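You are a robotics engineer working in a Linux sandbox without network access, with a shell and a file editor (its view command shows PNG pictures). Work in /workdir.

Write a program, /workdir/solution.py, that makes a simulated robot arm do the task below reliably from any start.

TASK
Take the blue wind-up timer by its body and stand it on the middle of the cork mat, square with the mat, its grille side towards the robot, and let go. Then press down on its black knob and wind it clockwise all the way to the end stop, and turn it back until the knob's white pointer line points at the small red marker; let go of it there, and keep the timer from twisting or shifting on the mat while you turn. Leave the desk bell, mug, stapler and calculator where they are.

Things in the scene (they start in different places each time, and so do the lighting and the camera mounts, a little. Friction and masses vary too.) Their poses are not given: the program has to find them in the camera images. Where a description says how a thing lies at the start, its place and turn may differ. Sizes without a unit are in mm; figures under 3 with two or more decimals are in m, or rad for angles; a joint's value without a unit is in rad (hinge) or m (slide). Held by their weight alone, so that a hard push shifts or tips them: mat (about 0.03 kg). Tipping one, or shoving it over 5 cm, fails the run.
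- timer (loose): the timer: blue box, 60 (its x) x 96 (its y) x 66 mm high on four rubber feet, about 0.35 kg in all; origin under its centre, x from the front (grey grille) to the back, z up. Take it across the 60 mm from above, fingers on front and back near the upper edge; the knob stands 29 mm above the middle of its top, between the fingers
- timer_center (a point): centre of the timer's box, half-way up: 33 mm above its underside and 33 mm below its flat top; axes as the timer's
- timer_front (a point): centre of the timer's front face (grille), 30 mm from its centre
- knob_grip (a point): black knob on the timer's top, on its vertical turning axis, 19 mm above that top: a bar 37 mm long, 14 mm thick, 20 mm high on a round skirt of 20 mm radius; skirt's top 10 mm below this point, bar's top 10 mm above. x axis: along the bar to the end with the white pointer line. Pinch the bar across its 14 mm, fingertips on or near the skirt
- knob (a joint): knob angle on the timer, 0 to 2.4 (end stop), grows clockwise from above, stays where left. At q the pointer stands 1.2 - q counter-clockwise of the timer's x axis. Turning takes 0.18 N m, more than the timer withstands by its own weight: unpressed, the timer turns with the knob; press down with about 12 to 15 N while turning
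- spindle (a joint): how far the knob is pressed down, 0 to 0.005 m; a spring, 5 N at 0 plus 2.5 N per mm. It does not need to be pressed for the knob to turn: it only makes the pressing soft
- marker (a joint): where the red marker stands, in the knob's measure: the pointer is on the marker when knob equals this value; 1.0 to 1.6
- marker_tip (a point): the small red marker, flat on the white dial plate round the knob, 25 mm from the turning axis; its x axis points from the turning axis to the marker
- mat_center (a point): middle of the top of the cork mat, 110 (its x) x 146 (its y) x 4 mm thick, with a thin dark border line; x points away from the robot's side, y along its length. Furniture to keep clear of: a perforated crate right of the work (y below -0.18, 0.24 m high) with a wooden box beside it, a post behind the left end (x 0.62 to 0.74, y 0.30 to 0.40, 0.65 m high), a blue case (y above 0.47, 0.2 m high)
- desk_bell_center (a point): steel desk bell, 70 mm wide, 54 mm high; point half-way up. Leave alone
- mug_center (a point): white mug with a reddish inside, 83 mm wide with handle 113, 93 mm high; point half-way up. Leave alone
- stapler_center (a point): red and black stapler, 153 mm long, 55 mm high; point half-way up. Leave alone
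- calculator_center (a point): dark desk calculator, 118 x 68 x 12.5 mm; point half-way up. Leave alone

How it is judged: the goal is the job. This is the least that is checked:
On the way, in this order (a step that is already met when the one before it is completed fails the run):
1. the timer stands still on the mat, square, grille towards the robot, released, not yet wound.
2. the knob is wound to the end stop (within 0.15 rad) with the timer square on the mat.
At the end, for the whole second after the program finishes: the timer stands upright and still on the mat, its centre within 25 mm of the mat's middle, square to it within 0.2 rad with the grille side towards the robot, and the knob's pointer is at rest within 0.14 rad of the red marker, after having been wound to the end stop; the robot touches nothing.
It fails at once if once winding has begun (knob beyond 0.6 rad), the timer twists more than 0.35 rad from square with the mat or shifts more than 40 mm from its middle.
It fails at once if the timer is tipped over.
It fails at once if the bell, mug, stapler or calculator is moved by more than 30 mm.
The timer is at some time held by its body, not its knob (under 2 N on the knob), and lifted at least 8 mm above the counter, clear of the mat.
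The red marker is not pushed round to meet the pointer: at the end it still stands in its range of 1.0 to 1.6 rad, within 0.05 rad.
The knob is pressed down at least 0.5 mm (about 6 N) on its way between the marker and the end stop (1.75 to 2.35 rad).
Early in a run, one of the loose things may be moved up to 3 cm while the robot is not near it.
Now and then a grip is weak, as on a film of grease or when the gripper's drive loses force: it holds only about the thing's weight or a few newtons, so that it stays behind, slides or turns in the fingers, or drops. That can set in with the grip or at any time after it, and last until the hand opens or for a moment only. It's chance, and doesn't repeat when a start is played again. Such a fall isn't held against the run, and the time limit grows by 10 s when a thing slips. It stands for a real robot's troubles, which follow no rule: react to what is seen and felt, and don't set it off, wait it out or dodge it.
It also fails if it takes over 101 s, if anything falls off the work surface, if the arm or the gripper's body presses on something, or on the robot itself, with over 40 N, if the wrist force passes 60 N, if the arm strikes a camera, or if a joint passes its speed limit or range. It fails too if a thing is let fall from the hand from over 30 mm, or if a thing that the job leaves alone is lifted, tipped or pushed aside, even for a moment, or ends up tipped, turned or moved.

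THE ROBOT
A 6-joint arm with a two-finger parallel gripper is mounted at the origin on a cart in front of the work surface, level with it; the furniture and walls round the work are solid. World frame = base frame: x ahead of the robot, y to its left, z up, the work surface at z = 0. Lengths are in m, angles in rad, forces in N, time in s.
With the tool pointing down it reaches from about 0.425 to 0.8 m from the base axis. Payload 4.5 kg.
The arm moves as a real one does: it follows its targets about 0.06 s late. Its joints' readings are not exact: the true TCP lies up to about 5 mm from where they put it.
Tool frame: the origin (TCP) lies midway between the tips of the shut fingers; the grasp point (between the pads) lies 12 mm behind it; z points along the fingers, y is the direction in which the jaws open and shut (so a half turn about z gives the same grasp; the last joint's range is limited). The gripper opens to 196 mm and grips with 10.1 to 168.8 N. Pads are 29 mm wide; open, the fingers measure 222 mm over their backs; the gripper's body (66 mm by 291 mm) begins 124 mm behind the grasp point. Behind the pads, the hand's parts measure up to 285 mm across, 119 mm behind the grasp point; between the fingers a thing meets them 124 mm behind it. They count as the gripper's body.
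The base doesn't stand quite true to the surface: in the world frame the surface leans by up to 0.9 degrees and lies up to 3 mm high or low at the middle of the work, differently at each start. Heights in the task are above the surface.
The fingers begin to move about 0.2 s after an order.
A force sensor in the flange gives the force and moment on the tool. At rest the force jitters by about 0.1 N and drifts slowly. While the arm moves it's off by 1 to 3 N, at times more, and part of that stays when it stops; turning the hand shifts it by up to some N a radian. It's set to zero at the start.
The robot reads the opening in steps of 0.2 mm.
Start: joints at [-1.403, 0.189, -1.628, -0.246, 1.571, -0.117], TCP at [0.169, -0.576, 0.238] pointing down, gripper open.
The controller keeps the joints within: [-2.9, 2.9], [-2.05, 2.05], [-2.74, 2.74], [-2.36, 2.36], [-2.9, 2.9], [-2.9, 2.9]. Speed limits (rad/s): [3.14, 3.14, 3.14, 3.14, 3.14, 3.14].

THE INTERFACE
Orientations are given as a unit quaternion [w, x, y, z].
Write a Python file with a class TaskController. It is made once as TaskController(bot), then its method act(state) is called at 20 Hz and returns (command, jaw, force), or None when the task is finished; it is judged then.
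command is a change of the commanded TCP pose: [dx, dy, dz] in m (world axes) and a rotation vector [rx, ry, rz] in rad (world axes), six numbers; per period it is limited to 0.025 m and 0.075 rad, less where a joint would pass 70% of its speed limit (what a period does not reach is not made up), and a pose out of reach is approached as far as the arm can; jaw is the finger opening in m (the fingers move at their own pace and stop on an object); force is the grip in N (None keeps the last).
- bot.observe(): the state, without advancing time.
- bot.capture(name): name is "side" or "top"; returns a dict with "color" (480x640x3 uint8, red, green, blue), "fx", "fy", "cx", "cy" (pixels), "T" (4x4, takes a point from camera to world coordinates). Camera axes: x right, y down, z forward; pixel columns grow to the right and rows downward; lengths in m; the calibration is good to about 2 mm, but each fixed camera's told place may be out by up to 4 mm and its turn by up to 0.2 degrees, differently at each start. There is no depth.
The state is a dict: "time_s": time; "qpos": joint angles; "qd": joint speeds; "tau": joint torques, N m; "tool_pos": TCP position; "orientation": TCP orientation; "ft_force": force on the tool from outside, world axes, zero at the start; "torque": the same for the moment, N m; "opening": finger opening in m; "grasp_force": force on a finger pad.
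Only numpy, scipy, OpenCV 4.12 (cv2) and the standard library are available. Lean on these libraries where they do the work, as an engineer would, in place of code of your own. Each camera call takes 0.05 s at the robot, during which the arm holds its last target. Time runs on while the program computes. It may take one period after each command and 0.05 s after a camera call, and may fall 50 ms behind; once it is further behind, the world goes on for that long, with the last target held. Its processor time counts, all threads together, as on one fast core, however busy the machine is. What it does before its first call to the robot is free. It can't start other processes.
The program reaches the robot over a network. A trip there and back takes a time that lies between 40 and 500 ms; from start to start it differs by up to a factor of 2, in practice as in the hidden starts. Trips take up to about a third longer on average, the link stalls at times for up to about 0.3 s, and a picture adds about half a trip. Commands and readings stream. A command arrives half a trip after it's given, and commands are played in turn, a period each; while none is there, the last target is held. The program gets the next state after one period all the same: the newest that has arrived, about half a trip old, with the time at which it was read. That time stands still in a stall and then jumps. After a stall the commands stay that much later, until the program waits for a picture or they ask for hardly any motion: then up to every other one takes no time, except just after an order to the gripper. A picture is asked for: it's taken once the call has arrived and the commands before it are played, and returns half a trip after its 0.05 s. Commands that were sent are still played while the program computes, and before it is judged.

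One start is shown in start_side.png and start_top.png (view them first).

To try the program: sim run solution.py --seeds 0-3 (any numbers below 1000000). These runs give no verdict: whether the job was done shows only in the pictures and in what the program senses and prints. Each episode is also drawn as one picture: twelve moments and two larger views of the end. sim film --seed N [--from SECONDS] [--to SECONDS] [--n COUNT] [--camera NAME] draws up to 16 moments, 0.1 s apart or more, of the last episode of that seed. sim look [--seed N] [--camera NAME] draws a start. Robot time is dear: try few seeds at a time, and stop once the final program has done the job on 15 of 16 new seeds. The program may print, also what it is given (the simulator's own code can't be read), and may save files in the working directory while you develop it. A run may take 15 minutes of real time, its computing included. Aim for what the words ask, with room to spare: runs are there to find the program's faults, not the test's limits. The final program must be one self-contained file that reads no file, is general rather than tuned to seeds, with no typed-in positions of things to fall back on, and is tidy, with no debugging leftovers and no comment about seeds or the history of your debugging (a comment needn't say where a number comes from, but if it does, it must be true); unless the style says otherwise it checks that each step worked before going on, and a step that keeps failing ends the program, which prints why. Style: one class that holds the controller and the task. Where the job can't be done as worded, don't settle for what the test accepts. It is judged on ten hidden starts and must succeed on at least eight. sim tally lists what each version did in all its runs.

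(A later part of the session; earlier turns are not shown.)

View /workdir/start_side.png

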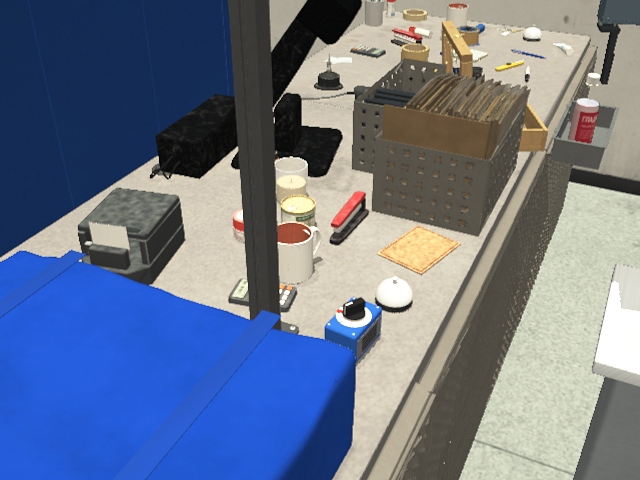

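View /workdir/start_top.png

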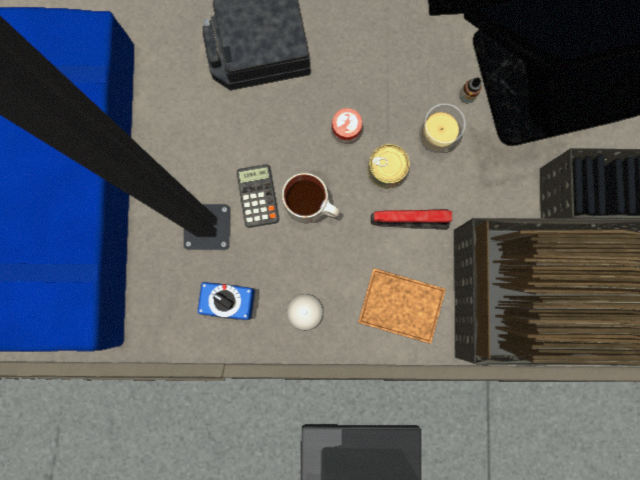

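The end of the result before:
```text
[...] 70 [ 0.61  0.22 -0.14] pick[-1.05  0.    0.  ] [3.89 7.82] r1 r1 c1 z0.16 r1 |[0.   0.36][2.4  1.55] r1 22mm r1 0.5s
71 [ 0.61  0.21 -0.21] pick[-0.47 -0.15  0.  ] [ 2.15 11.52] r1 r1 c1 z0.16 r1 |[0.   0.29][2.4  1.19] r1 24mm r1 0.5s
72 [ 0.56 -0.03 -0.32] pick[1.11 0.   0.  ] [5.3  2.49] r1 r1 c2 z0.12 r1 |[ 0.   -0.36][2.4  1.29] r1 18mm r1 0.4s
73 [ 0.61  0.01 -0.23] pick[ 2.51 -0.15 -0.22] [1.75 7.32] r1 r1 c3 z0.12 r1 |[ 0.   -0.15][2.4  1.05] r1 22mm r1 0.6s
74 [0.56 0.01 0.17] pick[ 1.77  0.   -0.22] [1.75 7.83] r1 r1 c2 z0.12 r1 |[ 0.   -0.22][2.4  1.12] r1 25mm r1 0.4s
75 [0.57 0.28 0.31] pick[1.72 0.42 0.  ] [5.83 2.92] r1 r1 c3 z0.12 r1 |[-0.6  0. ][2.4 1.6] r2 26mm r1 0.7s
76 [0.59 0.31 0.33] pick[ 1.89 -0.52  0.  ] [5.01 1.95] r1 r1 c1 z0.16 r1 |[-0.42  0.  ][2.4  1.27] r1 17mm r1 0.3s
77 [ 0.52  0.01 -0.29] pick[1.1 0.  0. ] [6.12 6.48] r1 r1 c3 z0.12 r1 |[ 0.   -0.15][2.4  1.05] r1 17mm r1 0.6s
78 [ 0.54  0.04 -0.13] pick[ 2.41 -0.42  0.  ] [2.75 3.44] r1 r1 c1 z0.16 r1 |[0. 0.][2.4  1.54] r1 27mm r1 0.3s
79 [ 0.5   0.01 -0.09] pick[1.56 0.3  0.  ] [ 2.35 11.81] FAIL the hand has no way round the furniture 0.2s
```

```bash
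cd /workdir; cat > tail.txt <<'E'

import pickle,inspect,os,time
np.set_printoptions(precision=4,suppress=True,linewidth=200)
_B=TaskController
class TaskController(_B):
    def __init__(s,bot):
        super().__init__(bot); s.L=[]; s.V=[]
    def act(s,st):
        r=super().act(st)
        g=s.script;n=[]
        while g is not None and hasattr(g,'gi_code'): n.append(g.gi_code.co_name); g=g.gi_yieldfrom
        s.L.append((st,s.pose.copy(),s.jaw,s.grip,'/'.join(n[1:])))
        if r is None: pickle.dump((s.L,s.V),open('data/run_SEED.pkl','wb'))
        return r
    def capture(s,frames=1):
        v=super().capture(frames); s.V.append((s.state,dict(v,color=v['color'].astype('u1')))); return v
    def find_hand(s,v):
        r=super().find_hand(v); s.say(f'  hand {r} at {s.pose}'); return r
    def find_timer(s,v):
        r=super().find_timer(v); s.say(f'  timer {r and r.spot}'); return r
    def find_mat(s,v):
        r=super().find_mat(v); s.say(f'  mat {r}'); return r
E
cat > r.sh <<'E'
for s in "$@"; do (cat solution.py; sed "s/SEED/$s/" tail.txt) > dev.py; sim run dev.py --seeds $s; done
E
cat > show.py <<'E'
import pickle,sys,numpy as np
from scipy.spatial.transform import Rotation as R
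L,V=pickle.load(open(f'data/run_{sys.argv[1]}.pkl','rb'));a,b,k=map(float,sys.argv[2:5])
for st,p,j,g,n in L[::int(k)]:
    if a<=st['time_s']<=b:
        print('%.2f z%.1f/%.1f yaw%.3f/%.3f F%5.1f%5.1f%5.1f Tz%.2f o%.1f g%.1f'%(st['time_s'],p[2]*1e3,st['tool_pos'][2]*1e3,p[3],(R.from_quat(st['orientation'],scalar_first=True)*R.from_euler('x',np.pi)).as_euler('ZXY')[0],*st['ft_force'],st['torque'][2],st['opening']*1e3,st['grasp_force']),'/'.join(n.split('/')[1:3]))
E
bash r.sh 22
```

```text
seed 22: ran (64.66 s, 1.0 s of it while the program computed)
  peaks (forces smoothed over 0.04 s; joint_speed as a share of its limit): {'wrist_N': 26.31, 'joint_speed': 0.44}
  printed:
      3.8 s    mat [0.4914 0.0719 0.2341]
      3.8 s    timer [0.5934 0.2278 2.3176]
      6.1 s    timer [0.5934 0.2278 2.3175]
      6.1 s    mat None
      6.1 s  timer 186.2 mm and +2.083 rad from the mat's middle, knob 0.17, marker 1.52
      7.5 s    hand [-0.0026 -0.0032  0.    ] at [0.5934 0.2278 0.14   0.7467 0.     0.    ]
      9.5 s  a finger met something beside the timer
     12.1 s    timer [0.5825 0.24   2.3216]
     12.1 s    mat None
     12.1 s  timer 191.2 mm and +2.087 rad from the mat's middle, knob 0.15, marker 1.58
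     13.3 s    timer [0.5825 0.24   2.3214]
     13.3 s    mat None
     13.3 s  timer 191.2 mm and +2.087 rad from the mat's middle, knob 0.15, marker 1.57
     14.6 s    hand [-0.0027 -0.0032  0.    ] at [0.5825 0.24   0.14   0.7506 0.     0.    ]
     19.8 s  the timer slipped
     22.3 s    timer [0.5808 0.242  2.3175]
     22.3 s    mat None
     22.3 s  timer 192.1 mm and +2.083 rad from the mat's middle, knob 0.17, marker 1.58
     23.5 s    timer [0.5808 0.242  2.3177]
     23.5 s    mat None
     23.5 s  timer 192.1 mm and +2.084 rad from the mat's middle, knob 0.17, marker 1.58
     24.8 s    hand [-0.0026 -0.003   0.    ] at [0.5808 0.242  0.14   0.7469 0.     0.    ]
     33.4 s    hand [-0.0014 -0.0016  0.    ] at [ 0.4914  0.0719  0.158  -1.3367  0.      0.    ]
     40.9 s    timer [0.4906 0.0751 0.2242]
     40.9 s    mat [0.4933 0.0702 0.2335]
     40.9 s  timer 5.7 mm and -0.009 rad from the mat's middle, knob 0.14, marker 1.58
     44.8 s    hand [-0.0013  0.0001  0.    ] at [0.4906 0.0751 0.14   1.2826 0.     0.    ]
     63.1 s    timer [0.4897 0.0745 0.2005]
     63.1 s    mat [0.492  0.071  0.2111]
     63.1 s  timer 4.1 mm and -0.011 rad from the mat's middle, knob 1.56, marker 1.58
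     63.1 s  done
seed 22 drawn, picture: /workdir/pics/film_9_22.png
1 run
```

```bash
cd /workdir; python3 show.py 22 7.5 10.5 2; python3 show.py 22 14.5 20.5 3;  python3 show.py 22 27 63 4
cat > pv.py <<'E'
import pickle,sys,cv2,numpy as np
L,V=pickle.load(open(f'data/run_{sys.argv[1]}.pkl','rb'))
I=[cv2.putText(v['color'][130:480,80:530,::-1].copy(),'%.1f'%s['time_s'],(5,20),0,.6,(0,255,255)) for s,v in V]
I+=[I[0]*0]*(-len(I)%4)
cv2.imwrite('z.png',np.vstack([np.hstack(I[i:i+4]) for i in range(0,len(I),4)]))
E
python3 pv.py 22
```

View /workdir/z.png

```bash
cd /workdir; sim film --seed 22 --from 5.6 --to 10.1 --n 16 --camera side
```

```text
7.58 z140.0/140.5 yaw0.747/0.747 F  2.7 -0.1 -0.5 Tz-0.09 o79.9 g0.0 aim_above/aim
7.68 z136.6/140.7 yaw0.747/0.747 F  1.3 -1.3 -0.4 Tz-0.12 o79.9 g0.0 take/move
7.78 z127.0/141.4 yaw0.747/0.747 F  3.7  0.5  0.5 Tz-0.13 o79.9 g0.0 take/move
7.84 z113.6/141.1 yaw0.747/0.747 F  3.7  1.1  1.3 Tz-0.12 o79.9 g0.0 take/move
7.97 z99.4/135.3 yaw0.747/0.747 F  3.3  0.8  2.2 Tz-0.12 o79.9 g0.0 take/move
8.08 z87.5/121.0 yaw0.747/0.747 F  2.4  0.5  1.8 Tz-0.11 o79.9 g0.0 take/move
8.16 z80.9/110.2 yaw0.747/0.747 F  3.4  0.5 -1.3 Tz-0.12 o79.9 g0.0 take/move
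8.28 z80.0/95.2 yaw0.747/0.747 F  3.6  0.3 -2.2 Tz-0.11 o79.9 g0.0 take/lower
8.38 z80.0/85.6 yaw0.747/0.747 F  3.3  0.2 -0.7 Tz-0.12 o79.9 g0.0 take/lower
8.48 z80.0/80.6 yaw0.747/0.747 F  3.0  0.1 -1.9 Tz-0.10 o79.9 g0.0 take/lower
8.56 z80.0/80.5 yaw0.747/0.747 F  2.8 -0.0  0.2 Tz-0.10 o79.9 g0.0 take/lower
8.68 z80.0/80.5 yaw0.747/0.747 F  3.1 -0.1 -0.2 Tz-0.12 o79.9 g0.0 take/lower
8.77 z78.0/80.5 yaw0.747/0.747 F  3.0  0.3  0.0 Tz-0.12 o79.9 g0.0 take/lower
8.88 z74.0/80.5 yaw0.747/0.747 F  3.0 -0.0  0.1 Tz-0.11 o79.9 g0.0 take/lower
8.97 z72.0/80.5 yaw0.747/0.747 F  3.3  0.1 -0.1 Tz-0.13 o79.9 g0.0 take/lower
9.07 z70.8/79.3 yaw0.747/0.747 F  3.8  0.4  1.3 Tz-0.12 o79.9 g0.0 take/lower
9.18 z66.8/74.4 yaw0.747/0.747 F  3.5  1.4 -0.5 Tz-0.10 o79.9 g0.0 take/lower
9.27 z64.0/72.5 yaw0.747/0.747 F  3.5  0.0 -0.6 Tz-0.14 o79.9 g0.0 take/lower
9.38 z62.6/71.1 yaw0.747/0.747 F  4.4  0.1  1.6 Tz-0.15 o79.9 g0.0 take/lower
9.48 z66.1/68.4 yaw0.747/0.747 F -0.0  0.5 21.1 Tz0.01 o79.9 g10.4 take/lower
9.57 z66.1/68.2 yaw0.747/0.747 F -0.2  0.6 21.3 Tz-0.01 o79.9 g10.5 set_jaw/pause
9.65 z66.1/67.9 yaw0.747/0.747 F -1.1  0.6 27.2 Tz0.03 o79.9 g13.7 set_jaw/pause
9.78 z66.1/68.9 yaw0.747/0.746 F  6.0  3.3 11.3 Tz-0.29 o79.9 g5.3 set_jaw/pause
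9.87 z66.1/68.8 yaw0.747/0.746 F  6.0  3.5 12.1 Tz-0.29 o79.9 g6.0 set_jaw/pause
9.97 z66.1/68.8 yaw0.747/0.746 F  5.8  3.0 11.9 Tz-0.29 o79.9 g6.0 set_jaw/pause
10.07 z67.9/68.8 yaw0.747/0.746 F  6.0  2.8 12.2 Tz-0.29 o79.9 g6.0 move/follow
10.18 z81.3/68.8 yaw0.747/0.746 F  5.9  3.2 12.5 Tz-0.29 o79.9 g6.0 move/follow
10.28 z103.0/68.8 yaw0.747/0.746 F  6.4  3.1 11.7 Tz-0.29 o79.9 g6.0 move/follow
10.37 z124.8/70.1 yaw0.747/0.746 F  3.8 -0.4 -2.0 Tz-0.16 o79.9 g0.0 move/follow
10.47 z138.2/83.7 yaw0.747/0.746 F  2.9  0.7 -2.2 Tz-0.12 o79.9 g0.0 move/follow
14.78 z136.6/140.6 yaw0.751/0.751 F  2.8 -0.8  0.0 Tz-0.10 o79.9 g0.0 take/move
14.91 z120.6/141.0 yaw0.751/0.751 F  2.6 -0.6  0.2 Tz-0.10 o79.9 g0.0 take/move
15.08 z99.4/136.7 yaw0.751/0.751 F  3.2  0.7  2.3 Tz-0.12 o79.9 g0.0 take/move
15.25 z83.4/116.2 yaw0.751/0.751 F  3.9  0.4  1.1 Tz-0.13 o79.9 g0.0 take/move
15.39 z80.0/95.9 yaw0.751/0.751 F  3.2  0.1 -0.3 Tz-0.10 o79.9 g0.0 take/lower
15.53 z80.0/82.5 yaw0.751/0.751 F  2.8 -0.1 -1.4 Tz-0.09 o79.9 g0.0 take/lower
15.68 z80.0/80.5 yaw0.751/0.751 F  2.7 -0.5  0.2 Tz-0.10 o79.9 g0.0 take/lower
15.82 z80.0/80.5 yaw0.751/0.751 F  2.9 -0.2  0.5 Tz-0.10 o79.9 g0.0 take/lower
15.98 z74.0/80.5 yaw0.751/0.751 F  3.1  0.1  0.7 Tz-0.10 o79.9 g0.0 take/lower
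16.11 z71.9/80.6 yaw0.751/0.751 F  2.2 -0.3  1.4 Tz-0.10 o79.9 g0.0 take/lower
16.27 z67.3/75.2 yaw0.751/0.751 F  4.0 -0.7  0.6 Tz-0.14 o79.9 g0.0 take/lower
16.45 z63.8/72.4 yaw0.751/0.751 F  3.1  0.6  1.6 Tz-0.13 o79.9 g0.0 take/lower
16.60 z58.5/66.6 yaw0.751/0.751 F  2.9  0.2  0.7 Tz-0.10 o79.9 g0.0 take/lower
16.75 z54.9/63.4 yaw0.751/0.751 F  3.1  0.4  2.1 Tz-0.13 o79.9 g0.0 take/lower
16.90 z49.8/58.3 yaw0.751/0.751 F  3.2  0.8 -0.6 Tz-0.12 o79.9 g0.0 take/lower
17.04 z46.5/55.0 yaw0.751/0.751 F  2.9 -0.2  0.8 Tz-0.09 o79.9 g0.0 take/lower
17.18 z42.1/50.2 yaw0.751/0.751 F  2.7 -0.3  0.6 Tz-0.11 o79.9 g0.0 take/lower
17.35 z38.0/46.3 yaw0.751/0.751 F  3.6 -0.1  0.7 Tz-0.12 o79.9 g0.0 take/lower
17.48 z38.0/42.4 yaw0.751/0.751 F  3.5  0.3 -0.2 Tz-0.12 o79.9 g0.0 take/lower
17.64 z38.0/38.5 yaw0.751/0.751 F  3.5 -0.0 -0.2 Tz-0.11 o79.9 g0.0 take/lower
17.78 z38.0/38.5 yaw0.751/0.751 F  3.9 -0.1  0.4 Tz-0.13 o79.9 g0.0 take/lower
17.93 z38.0/38.5 yaw0.751/0.751 F  3.5 -0.1  0.3 Tz-0.11 o79.9 g0.0 take/set_jaw
18.09 z38.0/38.5 yaw0.751/0.751 F  3.4 -0.2  0.7 Tz-0.13 o79.9 g0.0 take/set_jaw
18.18 z38.0/38.5 yaw0.751/0.751 F  3.0  0.1  0.4 Tz-0.13 o79.9 g0.0 take/set_jaw
18.40 z38.0/38.5 yaw0.751/0.751 F  3.7 -1.4  1.7 Tz-0.11 o60.0 g10.1 take/set_jaw
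18.53 z38.0/38.5 yaw0.751/0.751 F  4.7 -1.6  1.1 Tz-0.10 o60.0 g10.6 take/set_jaw
18.70 z38.0/38.5 yaw0.751/0.751 F  4.8 -1.4  0.5 Tz-0.09 o60.0 g10.1 take/set_jaw
18.82 z38.0/38.5 yaw0.751/0.751 F  4.9 -1.6  0.7 Tz-0.09 o60.0 g15.9 take/set_jaw
18.90 z38.0/38.5 yaw0.751/0.751 F  5.0 -1.6  0.9 Tz-0.08 o60.0 g15.9 take/set_jaw
19.14 z38.0/38.6 yaw0.751/0.751 F  4.3 -1.6  0.4 Tz-0.09 o60.0 g15.9 take/set_jaw
19.29 z42.6/38.6 yaw0.751/0.751 F  4.3 -1.5 -0.0 Tz-0.09 o60.0 g15.9 carry/move
19.43 z64.7/38.6 yaw0.751/0.751 F  4.5 -1.6 -0.0 Tz-0.10 o60.0 g15.9 carry/move
19.57 z98.0/41.9 yaw0.751/0.751 F  4.1 -0.8 -4.2 Tz-0.10 o60.0 g15.9 carry/move
19.73 z131.3/62.9 yaw0.751/0.751 F  3.2  1.4 -2.8 Tz-0.14 o59.8 g15.8 carry/move
19.89 z131.3/100.6 yaw0.751/0.751 F  3.2  0.6  0.3 Tz-0.12 o50.4 g0.0 set_jaw/pause
20.05 z131.3/133.6 yaw0.751/0.751 F  3.8  0.2  6.6 Tz-0.11 o49.9 g0.0 set_jaw/pause
20.20 z131.3/134.0 yaw0.751/0.751 F  3.3 -0.3 -0.5 Tz-0.12 o50.8 g0.0 set_jaw/pause
20.34 z131.3/133.0 yaw0.751/0.751 F  3.4  0.2  0.3 Tz-0.11 o74.5 g0.0 set_jaw/pause
20.49 z131.3/132.4 yaw0.751/0.751 F  3.5  0.4  0.3 Tz-0.13 o79.7 g0.0 set_jaw/pause
27.05 z52.1/58.9 yaw0.747/0.747 F  2.8  0.4 -0.7 Tz-0.11 o79.9 g0.0 take/lower
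27.25 z47.2/55.6 yaw0.747/0.747 F  3.2  0.6  1.3 Tz-0.09 o79.9 g0.0 take/lower
27.46 z40.5/48.3 yaw0.747/0.747 F  3.3 -0.0 -0.7 Tz-0.13 o79.9 g0.0 take/lower
27.65 z38.0/44.3 yaw0.747/0.747 F  3.1  0.6  0.2 Tz-0.12 o79.9 g0.0 take/lower
27.83 z38.0/39.3 yaw0.747/0.747 F  3.5  0.4  0.0 Tz-0.13 o79.9 g0.0 take/lower
28.05 z38.0/38.7 yaw0.747/0.747 F  3.2  0.2  0.2 Tz-0.13 o79.9 g0.1 take/lower
28.24 z38.0/38.7 yaw0.747/0.747 F  3.3  0.1  0.4 Tz-0.12 o79.9 g0.1 take/set_jaw
28.44 z38.0/38.7 yaw0.747/0.747 F  3.5 -0.1  0.1 Tz-0.12 o79.9 g0.1 take/set_jaw
28.60 z38.0/38.7 yaw0.747/0.747 F  4.3 -5.1  2.8 Tz-0.17 o60.0 g15.3 take/set_jaw
28.85 z38.0/38.7 yaw0.747/0.747 F  3.4 -0.3  1.7 Tz-0.15 o60.0 g10.1 take/set_jaw
29.06 z38.0/38.7 yaw0.747/0.747 F  3.9 -1.0  1.8 Tz-0.15 o59.8 g35.0 take/set_jaw
29.24 z38.0/38.7 yaw0.747/0.747 F  4.0 -1.4  1.9 Tz-0.14 o59.8 g35.0 take/set_jaw
29.45 z39.2/38.7 yaw0.747/0.747 F  4.4 -2.3  1.5 Tz-0.13 o59.8 g35.0 carry/move
29.64 z64.7/38.7 yaw0.747/0.747 F  4.4 -1.7  1.5 Tz-0.12 o59.8 g35.0 carry/move
29.84 z109.7/48.9 yaw0.747/0.747 F  2.0 -0.6 -6.9 Tz-0.09 o59.8 g35.0 carry/move
30.06 z147.9/73.1 yaw0.747/0.747 F  3.0 -0.4 -4.8 Tz-0.12 o59.8 g35.0 carry/move
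30.26 z158.0/120.7 yaw0.745/0.747 F  3.7 -0.8 -3.3 Tz-0.12 o59.8 g35.0 carry/move
30.45 z158.0/153.2 yaw0.698/0.747 F  2.7  0.3 -1.3 Tz-0.12 o59.8 g35.0 carry/move
30.63 z158.0/158.7 yaw0.591/0.743 F  3.9  0.6 -3.1 Tz-0.12 o59.8 g35.0 carry/move
30.86 z158.0/158.3 yaw0.430/0.677 F  3.1  0.1 -3.6 Tz-0.14 o59.8 g35.0 carry/move
31.02 z158.0/158.3 yaw0.226/0.586 F  3.5 -0.2 -3.3 Tz-0.11 o59.8 g35.0 carry/move
31.25 z158.0/158.3 yaw-0.010/0.392 F  2.7 -0.2 -3.3 Tz-0.11 o59.8 g34.9 carry/move
31.44 z158.0/158.4 yaw-0.263/0.190 F  2.9 -0.9 -2.8 Tz-0.09 o59.8 g34.9 carry/move
31.65 z158.0/158.4 yaw-0.518/-0.060 F  1.6 -0.7 -4.1 Tz-0.05 o59.8 g34.9 carry/move
31.84 z158.0/158.5 yaw-0.759/-0.304 F  1.9 -1.6 -3.8 Tz-0.07 o59.8 g34.9 carry/move
32.05 z158.0/158.5 yaw-0.973/-0.568 F  0.7 -0.9 -3.7 Tz0.00 o59.8 g34.9 carry/move
32.25 z158.0/158.5 yaw-1.145/-0.805 F  0.7 -2.0 -3.3 Tz-0.04 o59.8 g34.9 carry/move
32.42 z158.0/158.5 yaw-1.266/-0.987 F  0.7 -1.2 -3.6 Tz-0.02 o59.8 g35.0 carry/move
32.64 z158.0/158.6 yaw-1.329/-1.167 F -0.2 -1.7 -2.7 Tz-0.03 o59.8 g35.0 carry/move
32.83 z158.0/158.6 yaw-1.337/-1.276 F -0.3  0.2 -3.2 Tz-0.01 o59.8 g35.0 set_down/aim
33.06 z158.0/158.7 yaw-1.337/-1.334 F  0.3 -1.3 -3.9 Tz-0.01 o59.8 g35.0 set_down/aim
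33.50 z157.6/158.8 yaw-1.337/-1.337 F  0.1 -0.6 -3.6 Tz-0.00 o59.8 g35.0 set_down/move
33.72 z149.0/158.7 yaw-1.337/-1.338 F -0.9 -0.7 -3.0 Tz0.01 o59.8 g35.0 set_down/move
33.92 z131.0/154.9 yaw-1.337/-1.337 F -0.0 -0.5 -1.2 Tz-0.02 o59.8 g35.0 set_down/move
34.10 z108.0/141.3 yaw-1.337/-1.337 F  0.2  0.5 -3.1 Tz0.01 o59.8 g35.0 set_down/move
34.32 z85.8/117.9 yaw-1.337/-1.337 F -0.3 -0.2 -4.0 Tz-0.01 o59.8 g35.0 set_down/move
34.52 z69.8/93.7 yaw-1.337/-1.337 F  0.1  0.8 -4.0 Tz0.01 o59.8 g35.0 set_down/move
34.68 z64.0/78.3 yaw-1.337/-1.337 F  0.1  0.1 -4.1 Tz0.01 o59.8 g35.0 set_down/move
34.92 z64.0/65.4 yaw-1.337/-1.337 F  0.1 -0.1 -4.7 Tz0.01 o59.8 g35.0 set_down/lower
35.08 z64.0/64.8 yaw-1.337/-1.337 F  0.3  0.2 -3.7 Tz-0.01 o59.8 g35.0 set_down/lower
35.32 z62.1/64.8 yaw-1.337/-1.337 F -0.1  0.2 -3.7 Tz-0.01 o59.8 g35.0 set_down/lower
35.51 z61.0/64.3 yaw-1.337/-1.337 F -0.0 -0.3 -3.3 Tz0.00 o59.8 g35.0 set_down/lower
35.72 z58.9/62.2 yaw-1.337/-1.337 F -0.4 -0.1 -3.1 Tz0.01 o59.8 g35.0 set_down/lower
35.91 z57.2/60.4 yaw-1.337/-1.337 F -0.3 -0.3 -3.8 Tz0.01 o59.8 g35.0 set_down/lower
36.11 z55.7/59.0 yaw-1.337/-1.337 F -0.2 -0.4 -3.3 Tz0.01 o59.8 g35.0 set_down/lower
36.33 z53.6/56.8 yaw-1.337/-1.337 F -0.7 -0.0 -3.9 Tz-0.02 o59.8 g35.0 set_down/lower
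36.51 z51.9/55.1 yaw-1.337/-1.337 F  0.3  0.3 -3.5 Tz0.01 o59.8 g35.0 set_down/lower
36.72 z50.2/53.5 yaw-1.337/-1.337 F  0.0 -0.5 -2.7 Tz-0.02 o59.8 g35.0 set_down/lower
36.89 z48.3/51.6 yaw-1.337/-1.337 F -0.0 -0.2 -3.2 Tz-0.01 o59.8 g35.0 set_down/lower
37.12 z46.3/49.6 yaw-1.337/-1.337 F -0.3  0.3 -2.5 Tz0.00 o59.8 g35.0 set_down/lower
37.28 z45.1/48.4 yaw-1.337/-1.337 F -0.6 -0.2 -2.9 Tz-0.02 o59.8 g35.0 set_down/lower
37.52 z43.1/46.4 yaw-1.337/-1.337 F -0.6 -0.6 -3.0 Tz-0.01 o59.8 g35.0 set_down/lower
37.72 z41.6/44.4 yaw-1.337/-1.337 F -0.4  0.2 -2.8 Tz0.00 o59.8 g35.0 set_down/lower
37.90 z42.2/43.6 yaw-1.337/-1.337 F -3.2  0.6  4.9 Tz-0.01 o59.8 g35.0 set_jaw/pause
38.08 z42.2/43.3 yaw-1.337/-1.337 F -6.9 -0.1 17.2 Tz-0.05 o59.8 g35.0 set_jaw/pause
38.30 z42.2/43.5 yaw-1.337/-1.337 F  2.9  1.2  4.7 Tz-0.01 o60.2 g1.1 set_jaw/pause
38.50 z42.2/42.6 yaw-1.337/-1.337 F -0.3 -0.2  0.5 Tz-0.02 o79.3 g0.0 set_jaw/pause
38.73 z43.6/42.7 yaw-1.337/-1.337 F -0.5 -0.5  0.1 Tz-0.01 o79.9 g0.0 move/follow
38.92 z73.7/42.9 yaw-1.337/-1.337 F -0.2 -0.3  0.0 Tz-0.02 o79.9 g0.0 move/follow
39.10 z118.9/55.4 yaw-1.337/-1.337 F -0.7 -0.7 -2.7 Tz-0.02 o79.9 g0.0 move/follow
39.31 z140.0/100.7 yaw-1.337/-1.337 F  0.3 -0.2  0.1 Tz-0.01 o79.9 g0.0 move/follow
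39.52 z140.0/138.2 yaw-1.337/-1.337 F -1.0 -0.2  2.7 Tz-0.02 o79.9 g0.0 travel/move
39.73 z140.0/140.8 yaw-1.337/-1.338 F  0.6 -2.1 -0.2 Tz-0.01 o79.9 g0.0 travel/move
39.90 z140.0/140.4 yaw-1.337/-1.337 F -1.0  0.5  0.4 Tz-0.02 o79.9 g0.0 settle/pause
40.12 z140.0/140.6 yaw-1.337/-1.336 F -1.5  2.8  0.6 Tz-0.01 o79.9 g0.0 settle
41.15 z140.0/140.6 yaw-1.322/-1.337 F  0.0 -0.2  0.0 Tz0.01 o79.9 g0.0 aim_above/travel
41.35 z140.0/140.6 yaw-1.260/-1.330 F  0.1 -0.4  0.2 Tz-0.02 o79.9 g0.0 aim_above/travel
41.52 z140.0/140.9 yaw-1.150/-1.299 F -0.8  0.4  0.3 Tz0.01 o59.6 g0.0 aim_above/travel
41.75 z140.0/141.3 yaw-0.997/-1.201 F -0.4 -0.6  0.2 Tz-0.02 o34.4 g0.0 aim_above/travel
41.95 z140.0/141.3 yaw-0.807/-1.066 F -0.3 -0.7  0.6 Tz-0.03 o33.9 g0.0 aim_above/travel
42.14 z140.0/141.3 yaw-0.587/-0.899 F  0.2 -0.7  0.1 Tz-0.01 o33.9 g0.0 aim_above/travel
42.35 z140.0/141.3 yaw-0.345/-0.695 F  0.9 -0.3  0.7 Tz-0.07 o33.9 g0.0 aim_above/travel
42.56 z140.0/141.3 yaw-0.091/-0.459 F  0.5 -0.7  0.1 Tz-0.06 o33.9 g0.0 aim_above/travel
42.76 z140.0/141.2 yaw0.165/-0.210 F  1.8 -0.5 -0.2 Tz-0.06 o33.9 g0.0 aim_above/travel
42.96 z140.0/141.3 yaw0.414/0.047 F  2.5 -0.6 -0.0 Tz-0.07 o33.9 g0.0 aim_above/travel
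43.16 z140.0/141.3 yaw0.646/0.300 F  2.4 -0.6 -0.6 Tz-0.11 o33.9 g0.0 aim_above/travel
43.36 z140.0/141.3 yaw0.852/0.541 F  2.8  0.3  0.4 Tz-0.11 o33.9 g0.0 aim_above/travel
43.55 z140.0/141.3 yaw1.025/0.752 F  3.5  1.2  0.4 Tz-0.12 o33.9 g0.0 aim_above/travel
43.74 z140.0/141.4 yaw1.157/0.935 F  4.0  0.2  0.8 Tz-0.14 o33.9 g0.0 aim_above/travel
43.94 z140.0/141.5 yaw1.243/1.090 F  4.6  1.2 -0.2 Tz-0.14 o33.9 g0.0 aim_above/travel
44.13 z140.0/141.5 yaw1.281/1.198 F  4.3  1.0 -0.2 Tz-0.15 o33.9 g0.0 aim_above/travel
44.34 z140.0/141.5 yaw1.283/1.266 F  3.4  0.7  0.1 Tz-0.10 o33.9 g0.0 aim_above/aim
44.79 z140.0/140.8 yaw1.283/1.283 F  3.3  1.4  0.7 Tz-0.12 o33.9 g0.0 aim_above/aim
45.02 z126.4/140.8 yaw1.283/1.283 F  2.8  1.8  0.6 Tz-0.11 o33.9 g0.0 press_knob/move
45.23 z108.0/134.1 yaw1.283/1.283 F  3.7  1.3  2.0 Tz-0.17 o33.9 g0.0 press_knob/move
45.40 z107.0/114.7 yaw1.283/1.283 F  3.3  1.6 -0.8 Tz-0.13 o33.9 g0.0 press_knob/lower
45.52 z107.0/107.6 yaw1.283/1.283 F  3.4  1.1 -1.5 Tz-0.13 o33.9 g0.0 press_knob/lower
45.83 z107.0/107.6 yaw1.283/1.283 F  2.9  1.3  0.3 Tz-0.12 o33.9 g0.0 press_knob/lower
46.03 z105.8/107.6 yaw1.283/1.283 F  3.0  0.9  0.1 Tz-0.12 o33.9 g0.0 press_knob/lower
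46.21 z102.0/107.7 yaw1.283/1.283 F  3.3  1.4  0.8 Tz-0.14 o33.9 g0.0 press_knob/lower
46.42 z98.0/103.4 yaw1.283/1.283 F  4.0  0.8  0.1 Tz-0.15 o33.9 g0.0 press_knob/lower
46.62 z94.9/100.5 yaw1.283/1.283 F  3.6  1.5  0.5 Tz-0.14 o33.9 g0.0 press_knob/lower
46.81 z91.5/97.1 yaw1.283/1.283 F  3.6  1.1  1.2 Tz-0.13 o33.9 g0.0 press_knob/lower
47.03 z90.0/92.5 yaw1.283/1.283 F  4.1  1.5  0.6 Tz-0.15 o33.9 g0.0 press_knob/lower
47.23 z90.0/90.6 yaw1.283/1.283 F  3.7  0.6  0.9 Tz-0.11 o33.9 g0.0 press_knob/lower
47.42 z90.0/90.6 yaw1.283/1.283 F  3.4  0.8  0.4 Tz-0.14 o33.9 g0.0 press_knob/set_jaw
47.62 z90.0/90.6 yaw1.283/1.283 F  3.8  1.1  0.2 Tz-0.11 o33.9 g0.0 press_knob/set_jaw
47.83 z90.0/90.6 yaw1.283/1.283 F  3.3  0.5  0.5 Tz-0.12 o30.4 g0.0 press_knob/set_jaw
48.02 z90.0/90.6 yaw1.283/1.283 F  3.6  1.0  0.4 Tz-0.13 o21.2 g0.0 press_knob/set_jaw
48.23 z90.0/90.6 yaw1.283/1.283 F  3.6  0.7  0.7 Tz-0.12 o21.0 g0.0 press_knob/weigh
48.42 z90.0/90.6 yaw1.283/1.283 F  3.6  0.8  0.4 Tz-0.14 o21.0 g0.0 press_knob/weigh
48.62 z90.0/90.6 yaw1.283/1.283 F  3.7  0.5  0.5 Tz-0.12 o21.0 g0.0 press_knob/lower
48.83 z90.0/90.6 yaw1.283/1.283 F  3.5  1.3  0.6 Tz-0.14 o21.0 g0.0 press_knob/lower
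49.03 z89.4/90.6 yaw1.283/1.283 F  4.0  1.0  0.5 Tz-0.12 o21.0 g0.0 press_knob/lower
49.23 z87.5/90.6 yaw1.283/1.283 F  3.2  0.4  0.4 Tz-0.12 o21.0 g0.0 press_knob/lower
49.41 z86.1/89.2 yaw1.283/1.283 F  3.2  0.7 -0.5 Tz-0.12 o21.0 g0.0 press_knob/lower
49.63 z84.6/87.7 yaw1.283/1.283 F  3.7  1.3  0.2 Tz-0.12 o21.0 g0.0 press_knob/lower
49.83 z82.8/85.9 yaw1.283/1.283 F  3.7  1.4  0.7 Tz-0.14 o21.0 g0.0 press_knob/lower
50.03 z80.7/83.8 yaw1.283/1.283 F  4.1  1.4 -0.0 Tz-0.15 o21.0 g0.0 press_knob/lower
50.22 z79.4/82.6 yaw1.283/1.283 F  3.9  1.4  0.3 Tz-0.14 o21.0 g0.0 press_knob/lower
50.41 z79.9/81.2 yaw1.283/1.283 F  1.1  1.5  5.6 Tz-0.16 o21.0 g2.8 press_knob/lower
50.62 z79.9/79.8 yaw1.283/1.283 F  0.0  1.3  9.0 Tz-0.15 o21.0 g4.6 press_knob/weigh
50.83 z79.9/80.4 yaw1.283/1.283 F  2.5  0.4  7.9 Tz-0.14 o21.0 g3.8 press_knob/weigh
51.02 z77.5/80.4 yaw1.283/1.283 F  2.0  0.8  8.1 Tz-0.14 o21.0 g3.8 press_knob/move
51.22 z77.5/80.3 yaw1.283/1.283 F  1.0  0.7  9.3 Tz-0.16 o21.0 g3.9 press_knob/weigh
51.43 z77.5/78.9 yaw1.283/1.283 F -1.5  0.5 10.8 Tz-0.15 o21.0 g5.4 press_knob/weigh
51.47 z76.3/78.9 yaw1.283/1.283 F -1.9  0.5 11.1 Tz-0.14 o21.0 g5.4 press_knob/move
51.83 z76.3/78.9 yaw1.283/1.283 F -2.2  0.8 11.2 Tz-0.15 o21.0 g5.6 press_knob/weigh
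52.02 z76.3/78.0 yaw1.283/1.283 F -2.5  0.7 13.5 Tz-0.12 o21.0 g6.5 press_knob/weigh
52.23 z76.3/78.0 yaw1.283/1.283 F -3.2  0.8 13.6 Tz-0.13 o21.0 g6.5 press_knob/set_jaw
52.42 z76.3/78.0 yaw1.283/1.283 F -2.6  1.1 12.9 Tz-0.13 o21.0 g6.5 press_knob/set_jaw
52.62 z76.3/78.6 yaw1.283/1.283 F  3.8 -0.1 13.0 Tz-0.05 o14.0 g17.9 press_knob/set_jaw
52.83 z76.3/78.5 yaw1.283/1.283 F  3.2 -0.1 12.2 Tz-0.06 o14.0 g18.0 press_knob/set_jaw
53.02 z76.3/78.5 yaw1.283/1.283 F  3.1 -0.2 12.4 Tz-0.03 o14.0 g29.8 press_knob/set_jaw
53.23 z76.3/78.5 yaw1.283/1.283 F  3.1 -0.2 12.2 Tz-0.02 o13.8 g29.8 press_knob/set_jaw
53.43 z76.3/78.5 yaw1.272/1.283 F  3.4  0.1 12.4 Tz-0.04 o13.8 g29.8 turn_knob/follow
53.62 z76.3/78.5 yaw1.228/1.280 F  3.1 -0.7 12.2 Tz0.05 o14.0 g29.9 turn_knob/follow
53.83 z76.3/78.5 yaw1.149/1.248 F  3.5 -0.5 12.8 Tz0.05 o14.0 g29.9 turn_knob/follow
54.02 z76.3/78.5 yaw1.038/1.184 F  3.1 -0.4 12.3 Tz0.07 o14.0 g30.0 turn_knob/follow
54.19 z76.3/78.6 yaw0.900/1.103 F  4.2 -0.4 11.8 Tz0.04 o14.0 g30.0 turn_knob/follow
54.40 z76.3/78.6 yaw0.738/0.974 F  4.3 -1.5 11.5 Tz0.06 o14.0 g30.0 turn_knob/follow
54.62 z76.3/78.6 yaw0.558/0.803 F  4.1 -0.9 12.3 Tz0.07 o14.0 g30.0 turn_knob/follow
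54.83 z76.3/78.6 yaw0.366/0.629 F  4.6 -2.2 11.7 Tz0.07 o14.0 g29.9 turn_knob/follow
54.99 z76.3/78.6 yaw0.169/0.473 F  3.5 -0.9 11.7 Tz0.08 o14.0 g29.8 turn_knob/follow
55.23 z76.3/78.6 yaw-0.028/0.245 F  3.2 -1.8 12.4 Tz0.11 o14.0 g29.6 turn_knob/follow
55.42 z76.3/78.6 yaw-0.218/0.056 F  3.0 -3.4 11.5 Tz0.11 o14.0 g29.5 turn_knob/follow
55.62 z76.3/78.6 yaw-0.394/-0.145 F  2.6 -2.8 12.2 Tz0.13 o14.0 g29.3 turn_knob/follow
55.82 z76.3/78.6 yaw-0.550/-0.320 F  2.5 -2.9 12.0 Tz0.14 o14.0 g29.1 turn_knob/follow
56.02 z76.3/78.6 yaw-0.682/-0.492 F  1.9 -2.5 12.4 Tz0.15 o14.0 g29.0 turn_knob/follow
56.22 z76.3/78.6 yaw-0.785/-0.628 F  1.9 -2.9 12.6 Tz0.14 o14.0 g28.9 turn_knob/follow
56.40 z76.3/78.6 yaw-0.855/-0.735 F  0.8 -3.3 11.8 Tz0.13 o14.0 g28.8 turn_knob/follow
56.62 z76.3/78.6 yaw-0.891/-0.831 F  0.4 -2.2 11.8 Tz0.17 o14.0 g28.8 turn_knob/follow
56.79 z76.3/78.6 yaw-0.896/-0.874 F  0.3 -2.4 12.0 Tz0.17 o14.0 g28.8 turn_knob/settle
57.02 z76.3/78.6 yaw-0.896/-0.894 F -0.3 -2.3 11.8 Tz0.15 o14.0 g28.7 turn_knob
57.23 z76.3/78.6 yaw-0.916/-0.894 F -0.3 -2.4 12.2 Tz0.15 o14.0 g28.7 turn_knob
57.42 z76.3/78.6 yaw-0.936/-0.907 F  0.5 -2.4 12.1 Tz0.15 o14.0 g28.7 turn_knob
57.63 z76.3/78.6 yaw-0.956/-0.928 F  0.7 -2.0 11.7 Tz0.16 o14.0 g28.7 turn_knob
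57.83 z76.3/78.6 yaw-0.976/-0.947 F  0.3 -2.2 11.8 Tz0.17 o14.0 g28.7 turn_knob
58.02 z76.3/78.6 yaw-0.996/-0.967 F  0.4 -2.1 12.3 Tz0.18 o14.0 g28.7 turn_knob
58.20 z76.3/78.6 yaw-1.006/-0.984 F  0.3 -1.1 11.6 Tz0.26 o14.0 g28.9 turn_knob/settle
58.42 z76.3/78.6 yaw-1.006/-1.004 F  0.4 -0.3 12.2 Tz0.28 o14.0 g28.9 turn_knob/settle
58.63 z76.3/78.6 yaw-0.961/-1.004 F  0.9 -0.2 12.0 Tz0.28 o14.0 g29.0 turn_knob/follow
58.82 z76.3/78.6 yaw-0.835/-0.990 F  0.4  0.1 12.2 Tz-0.12 o13.8 g29.1 turn_knob/follow
59.01 z76.3/78.6 yaw-0.655/-0.902 F  0.6 -0.8 12.4 Tz-0.22 o13.8 g29.3 turn_knob/follow
59.23 z76.3/78.6 yaw-0.460/-0.728 F  1.1 -0.8 12.1 Tz-0.25 o13.8 g29.4 turn_knob/follow
59.43 z76.3/78.6 yaw-0.291/-0.526 F  1.2 -0.2 11.4 Tz-0.22 o13.8 g29.6 turn_knob/follow
59.63 z76.3/78.6 yaw-0.183/-0.344 F  2.1 -0.1 12.2 Tz-0.23 o13.8 g29.7 turn_knob/follow
59.83 z76.3/78.6 yaw-0.158/-0.217 F  3.2 -0.4 12.7 Tz-0.24 o13.8 g29.8 turn_knob/settle
60.02 z76.3/78.6 yaw-0.158/-0.161 F  2.3 -0.0 12.1 Tz-0.22 o13.8 g29.9 turn_knob/settle
60.23 z76.3/78.6 yaw-0.158/-0.158 F  2.3  0.1 12.0 Tz-0.23 o13.8 g29.9 set_jaw/pause
60.42 z76.3/78.6 yaw-0.158/-0.158 F  2.8 -0.2 12.1 Tz-0.24 o13.8 g29.9 set_jaw/pause
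60.62 z76.3/78.6 yaw-0.158/-0.158 F  3.0  4.9 12.1 Tz-0.09 o24.3 g6.0 set_jaw/pause
60.79 z76.3/78.6 yaw-0.158/-0.158 F  3.2  4.8 12.3 Tz-0.08 o25.8 g6.1 set_jaw/pause
61.02 z84.6/78.6 yaw-0.158/-0.158 F  3.5  5.2 12.5 Tz-0.07 o25.8 g6.1 move/follow
61.19 z105.2/79.7 yaw-0.158/-0.158 F  4.5  3.7  7.8 Tz-0.07 o25.8 g4.5 move/follow
61.42 z127.3/95.6 yaw-0.158/-0.158 F  1.3 -1.9 -0.3 Tz-0.05 o26.1 g0.0 move/follow
61.62 z139.5/117.8 yaw-0.158/-0.158 F  2.7 -0.6  0.1 Tz-0.08 o26.1 g0.0 move/follow
61.82 z140.0/135.6 yaw-0.158/-0.158 F  1.9 -1.1  0.7 Tz-0.09 o26.1 g0.0 travel/move
62.02 z140.0/140.8 yaw-0.158/-0.158 F  7.1 -0.1  0.6 Tz-0.09 o26.1 g0.0 travel/move
62.23 z140.0/140.8 yaw-0.158/-0.158 F  2.1 -1.0  0.8 Tz-0.09 o26.1 g0.0 travel/move
62.42 z140.0/140.7 yaw-0.158/-0.157 F -1.8 -1.3  0.1 Tz-0.07 o26.1 g0.0 settle/pause
62.63 z140.0/140.9 yaw-0.158/-0.158 F  1.6 -1.0  0.3 Tz-0.05 o26.1 g0.0
```

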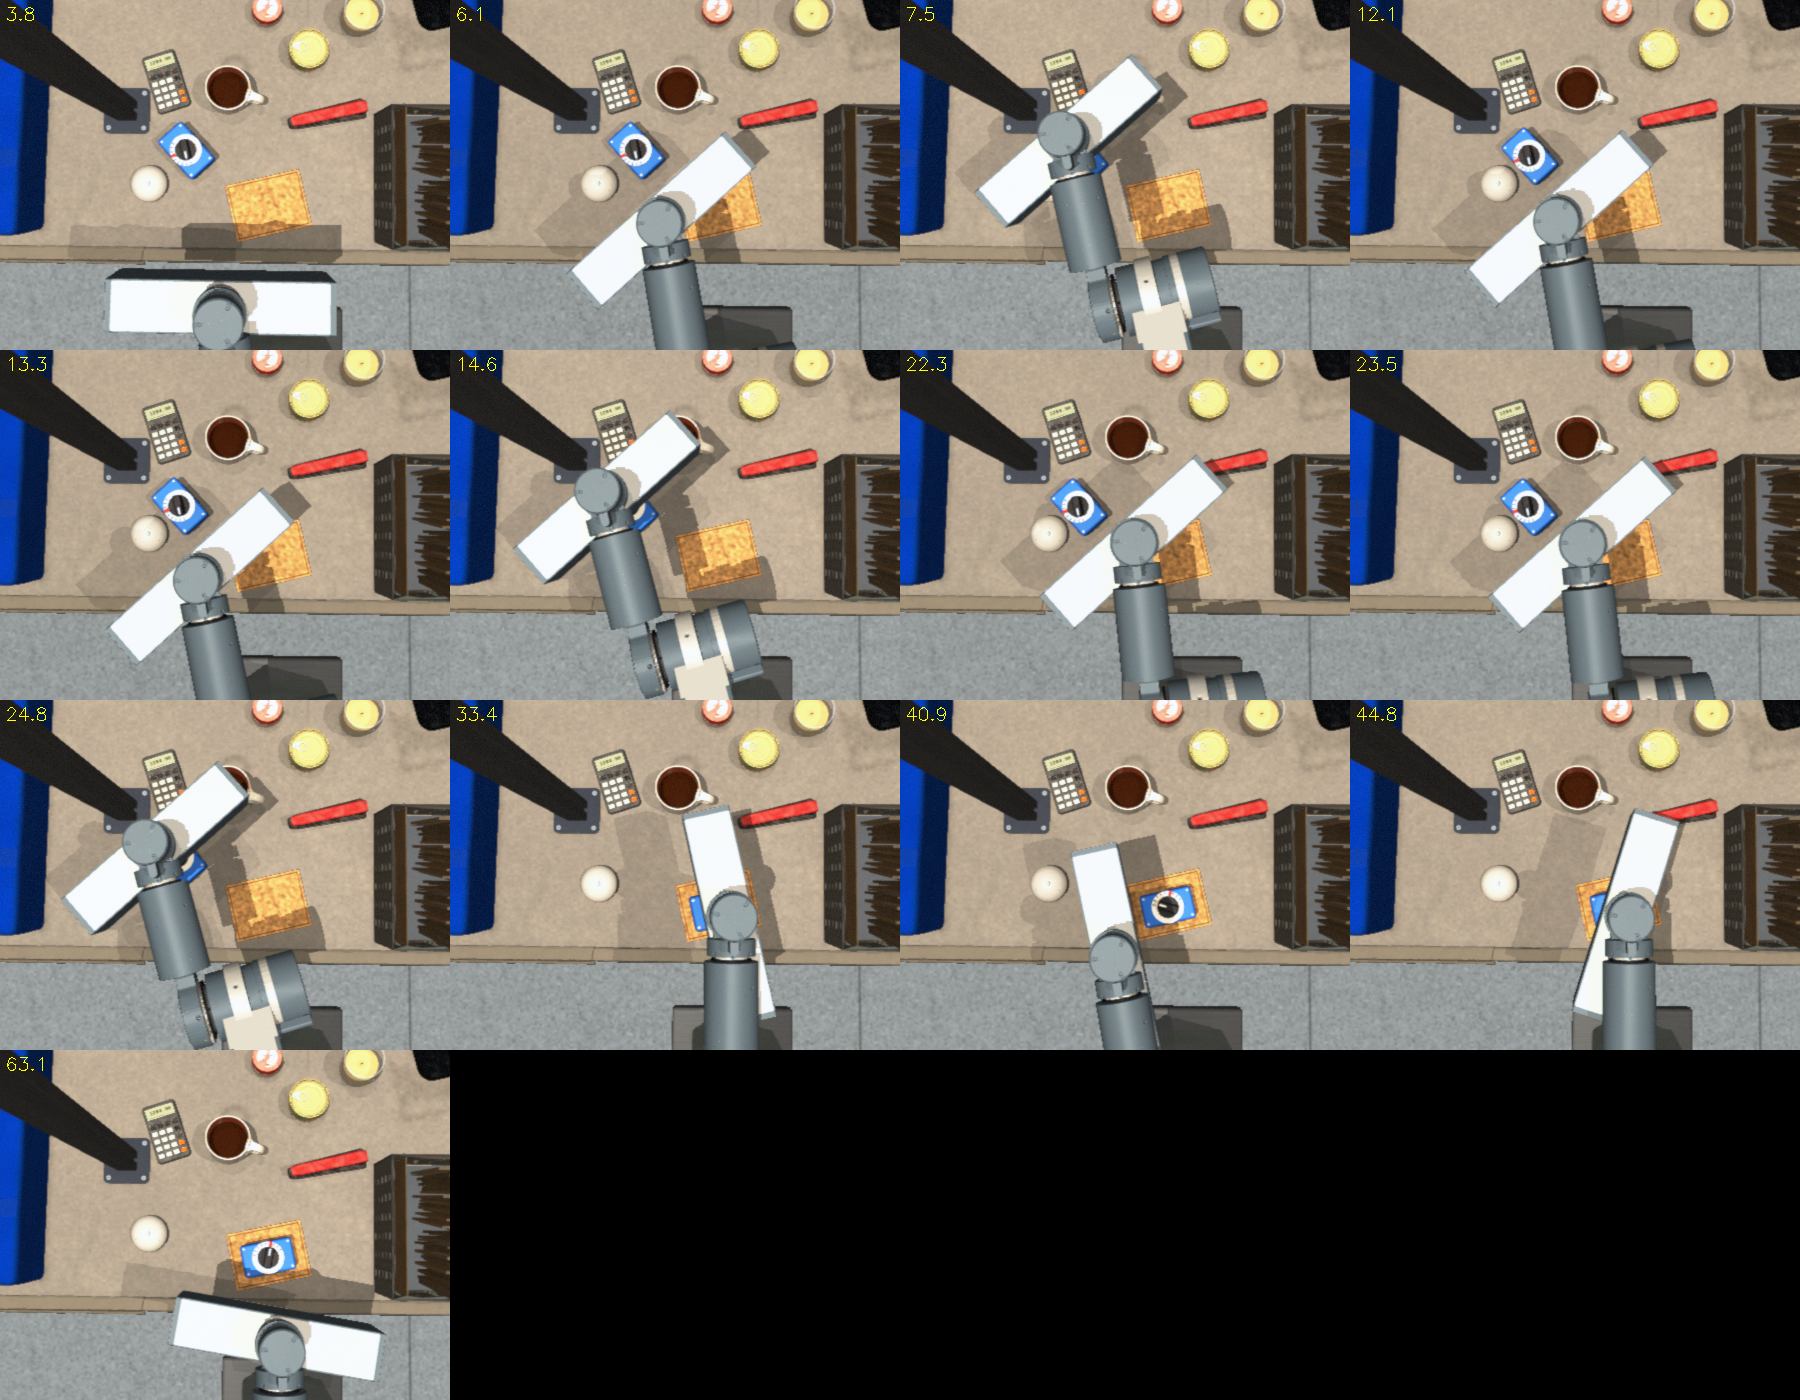

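```text
picture: /workdir/pics/part_1_22.png
```

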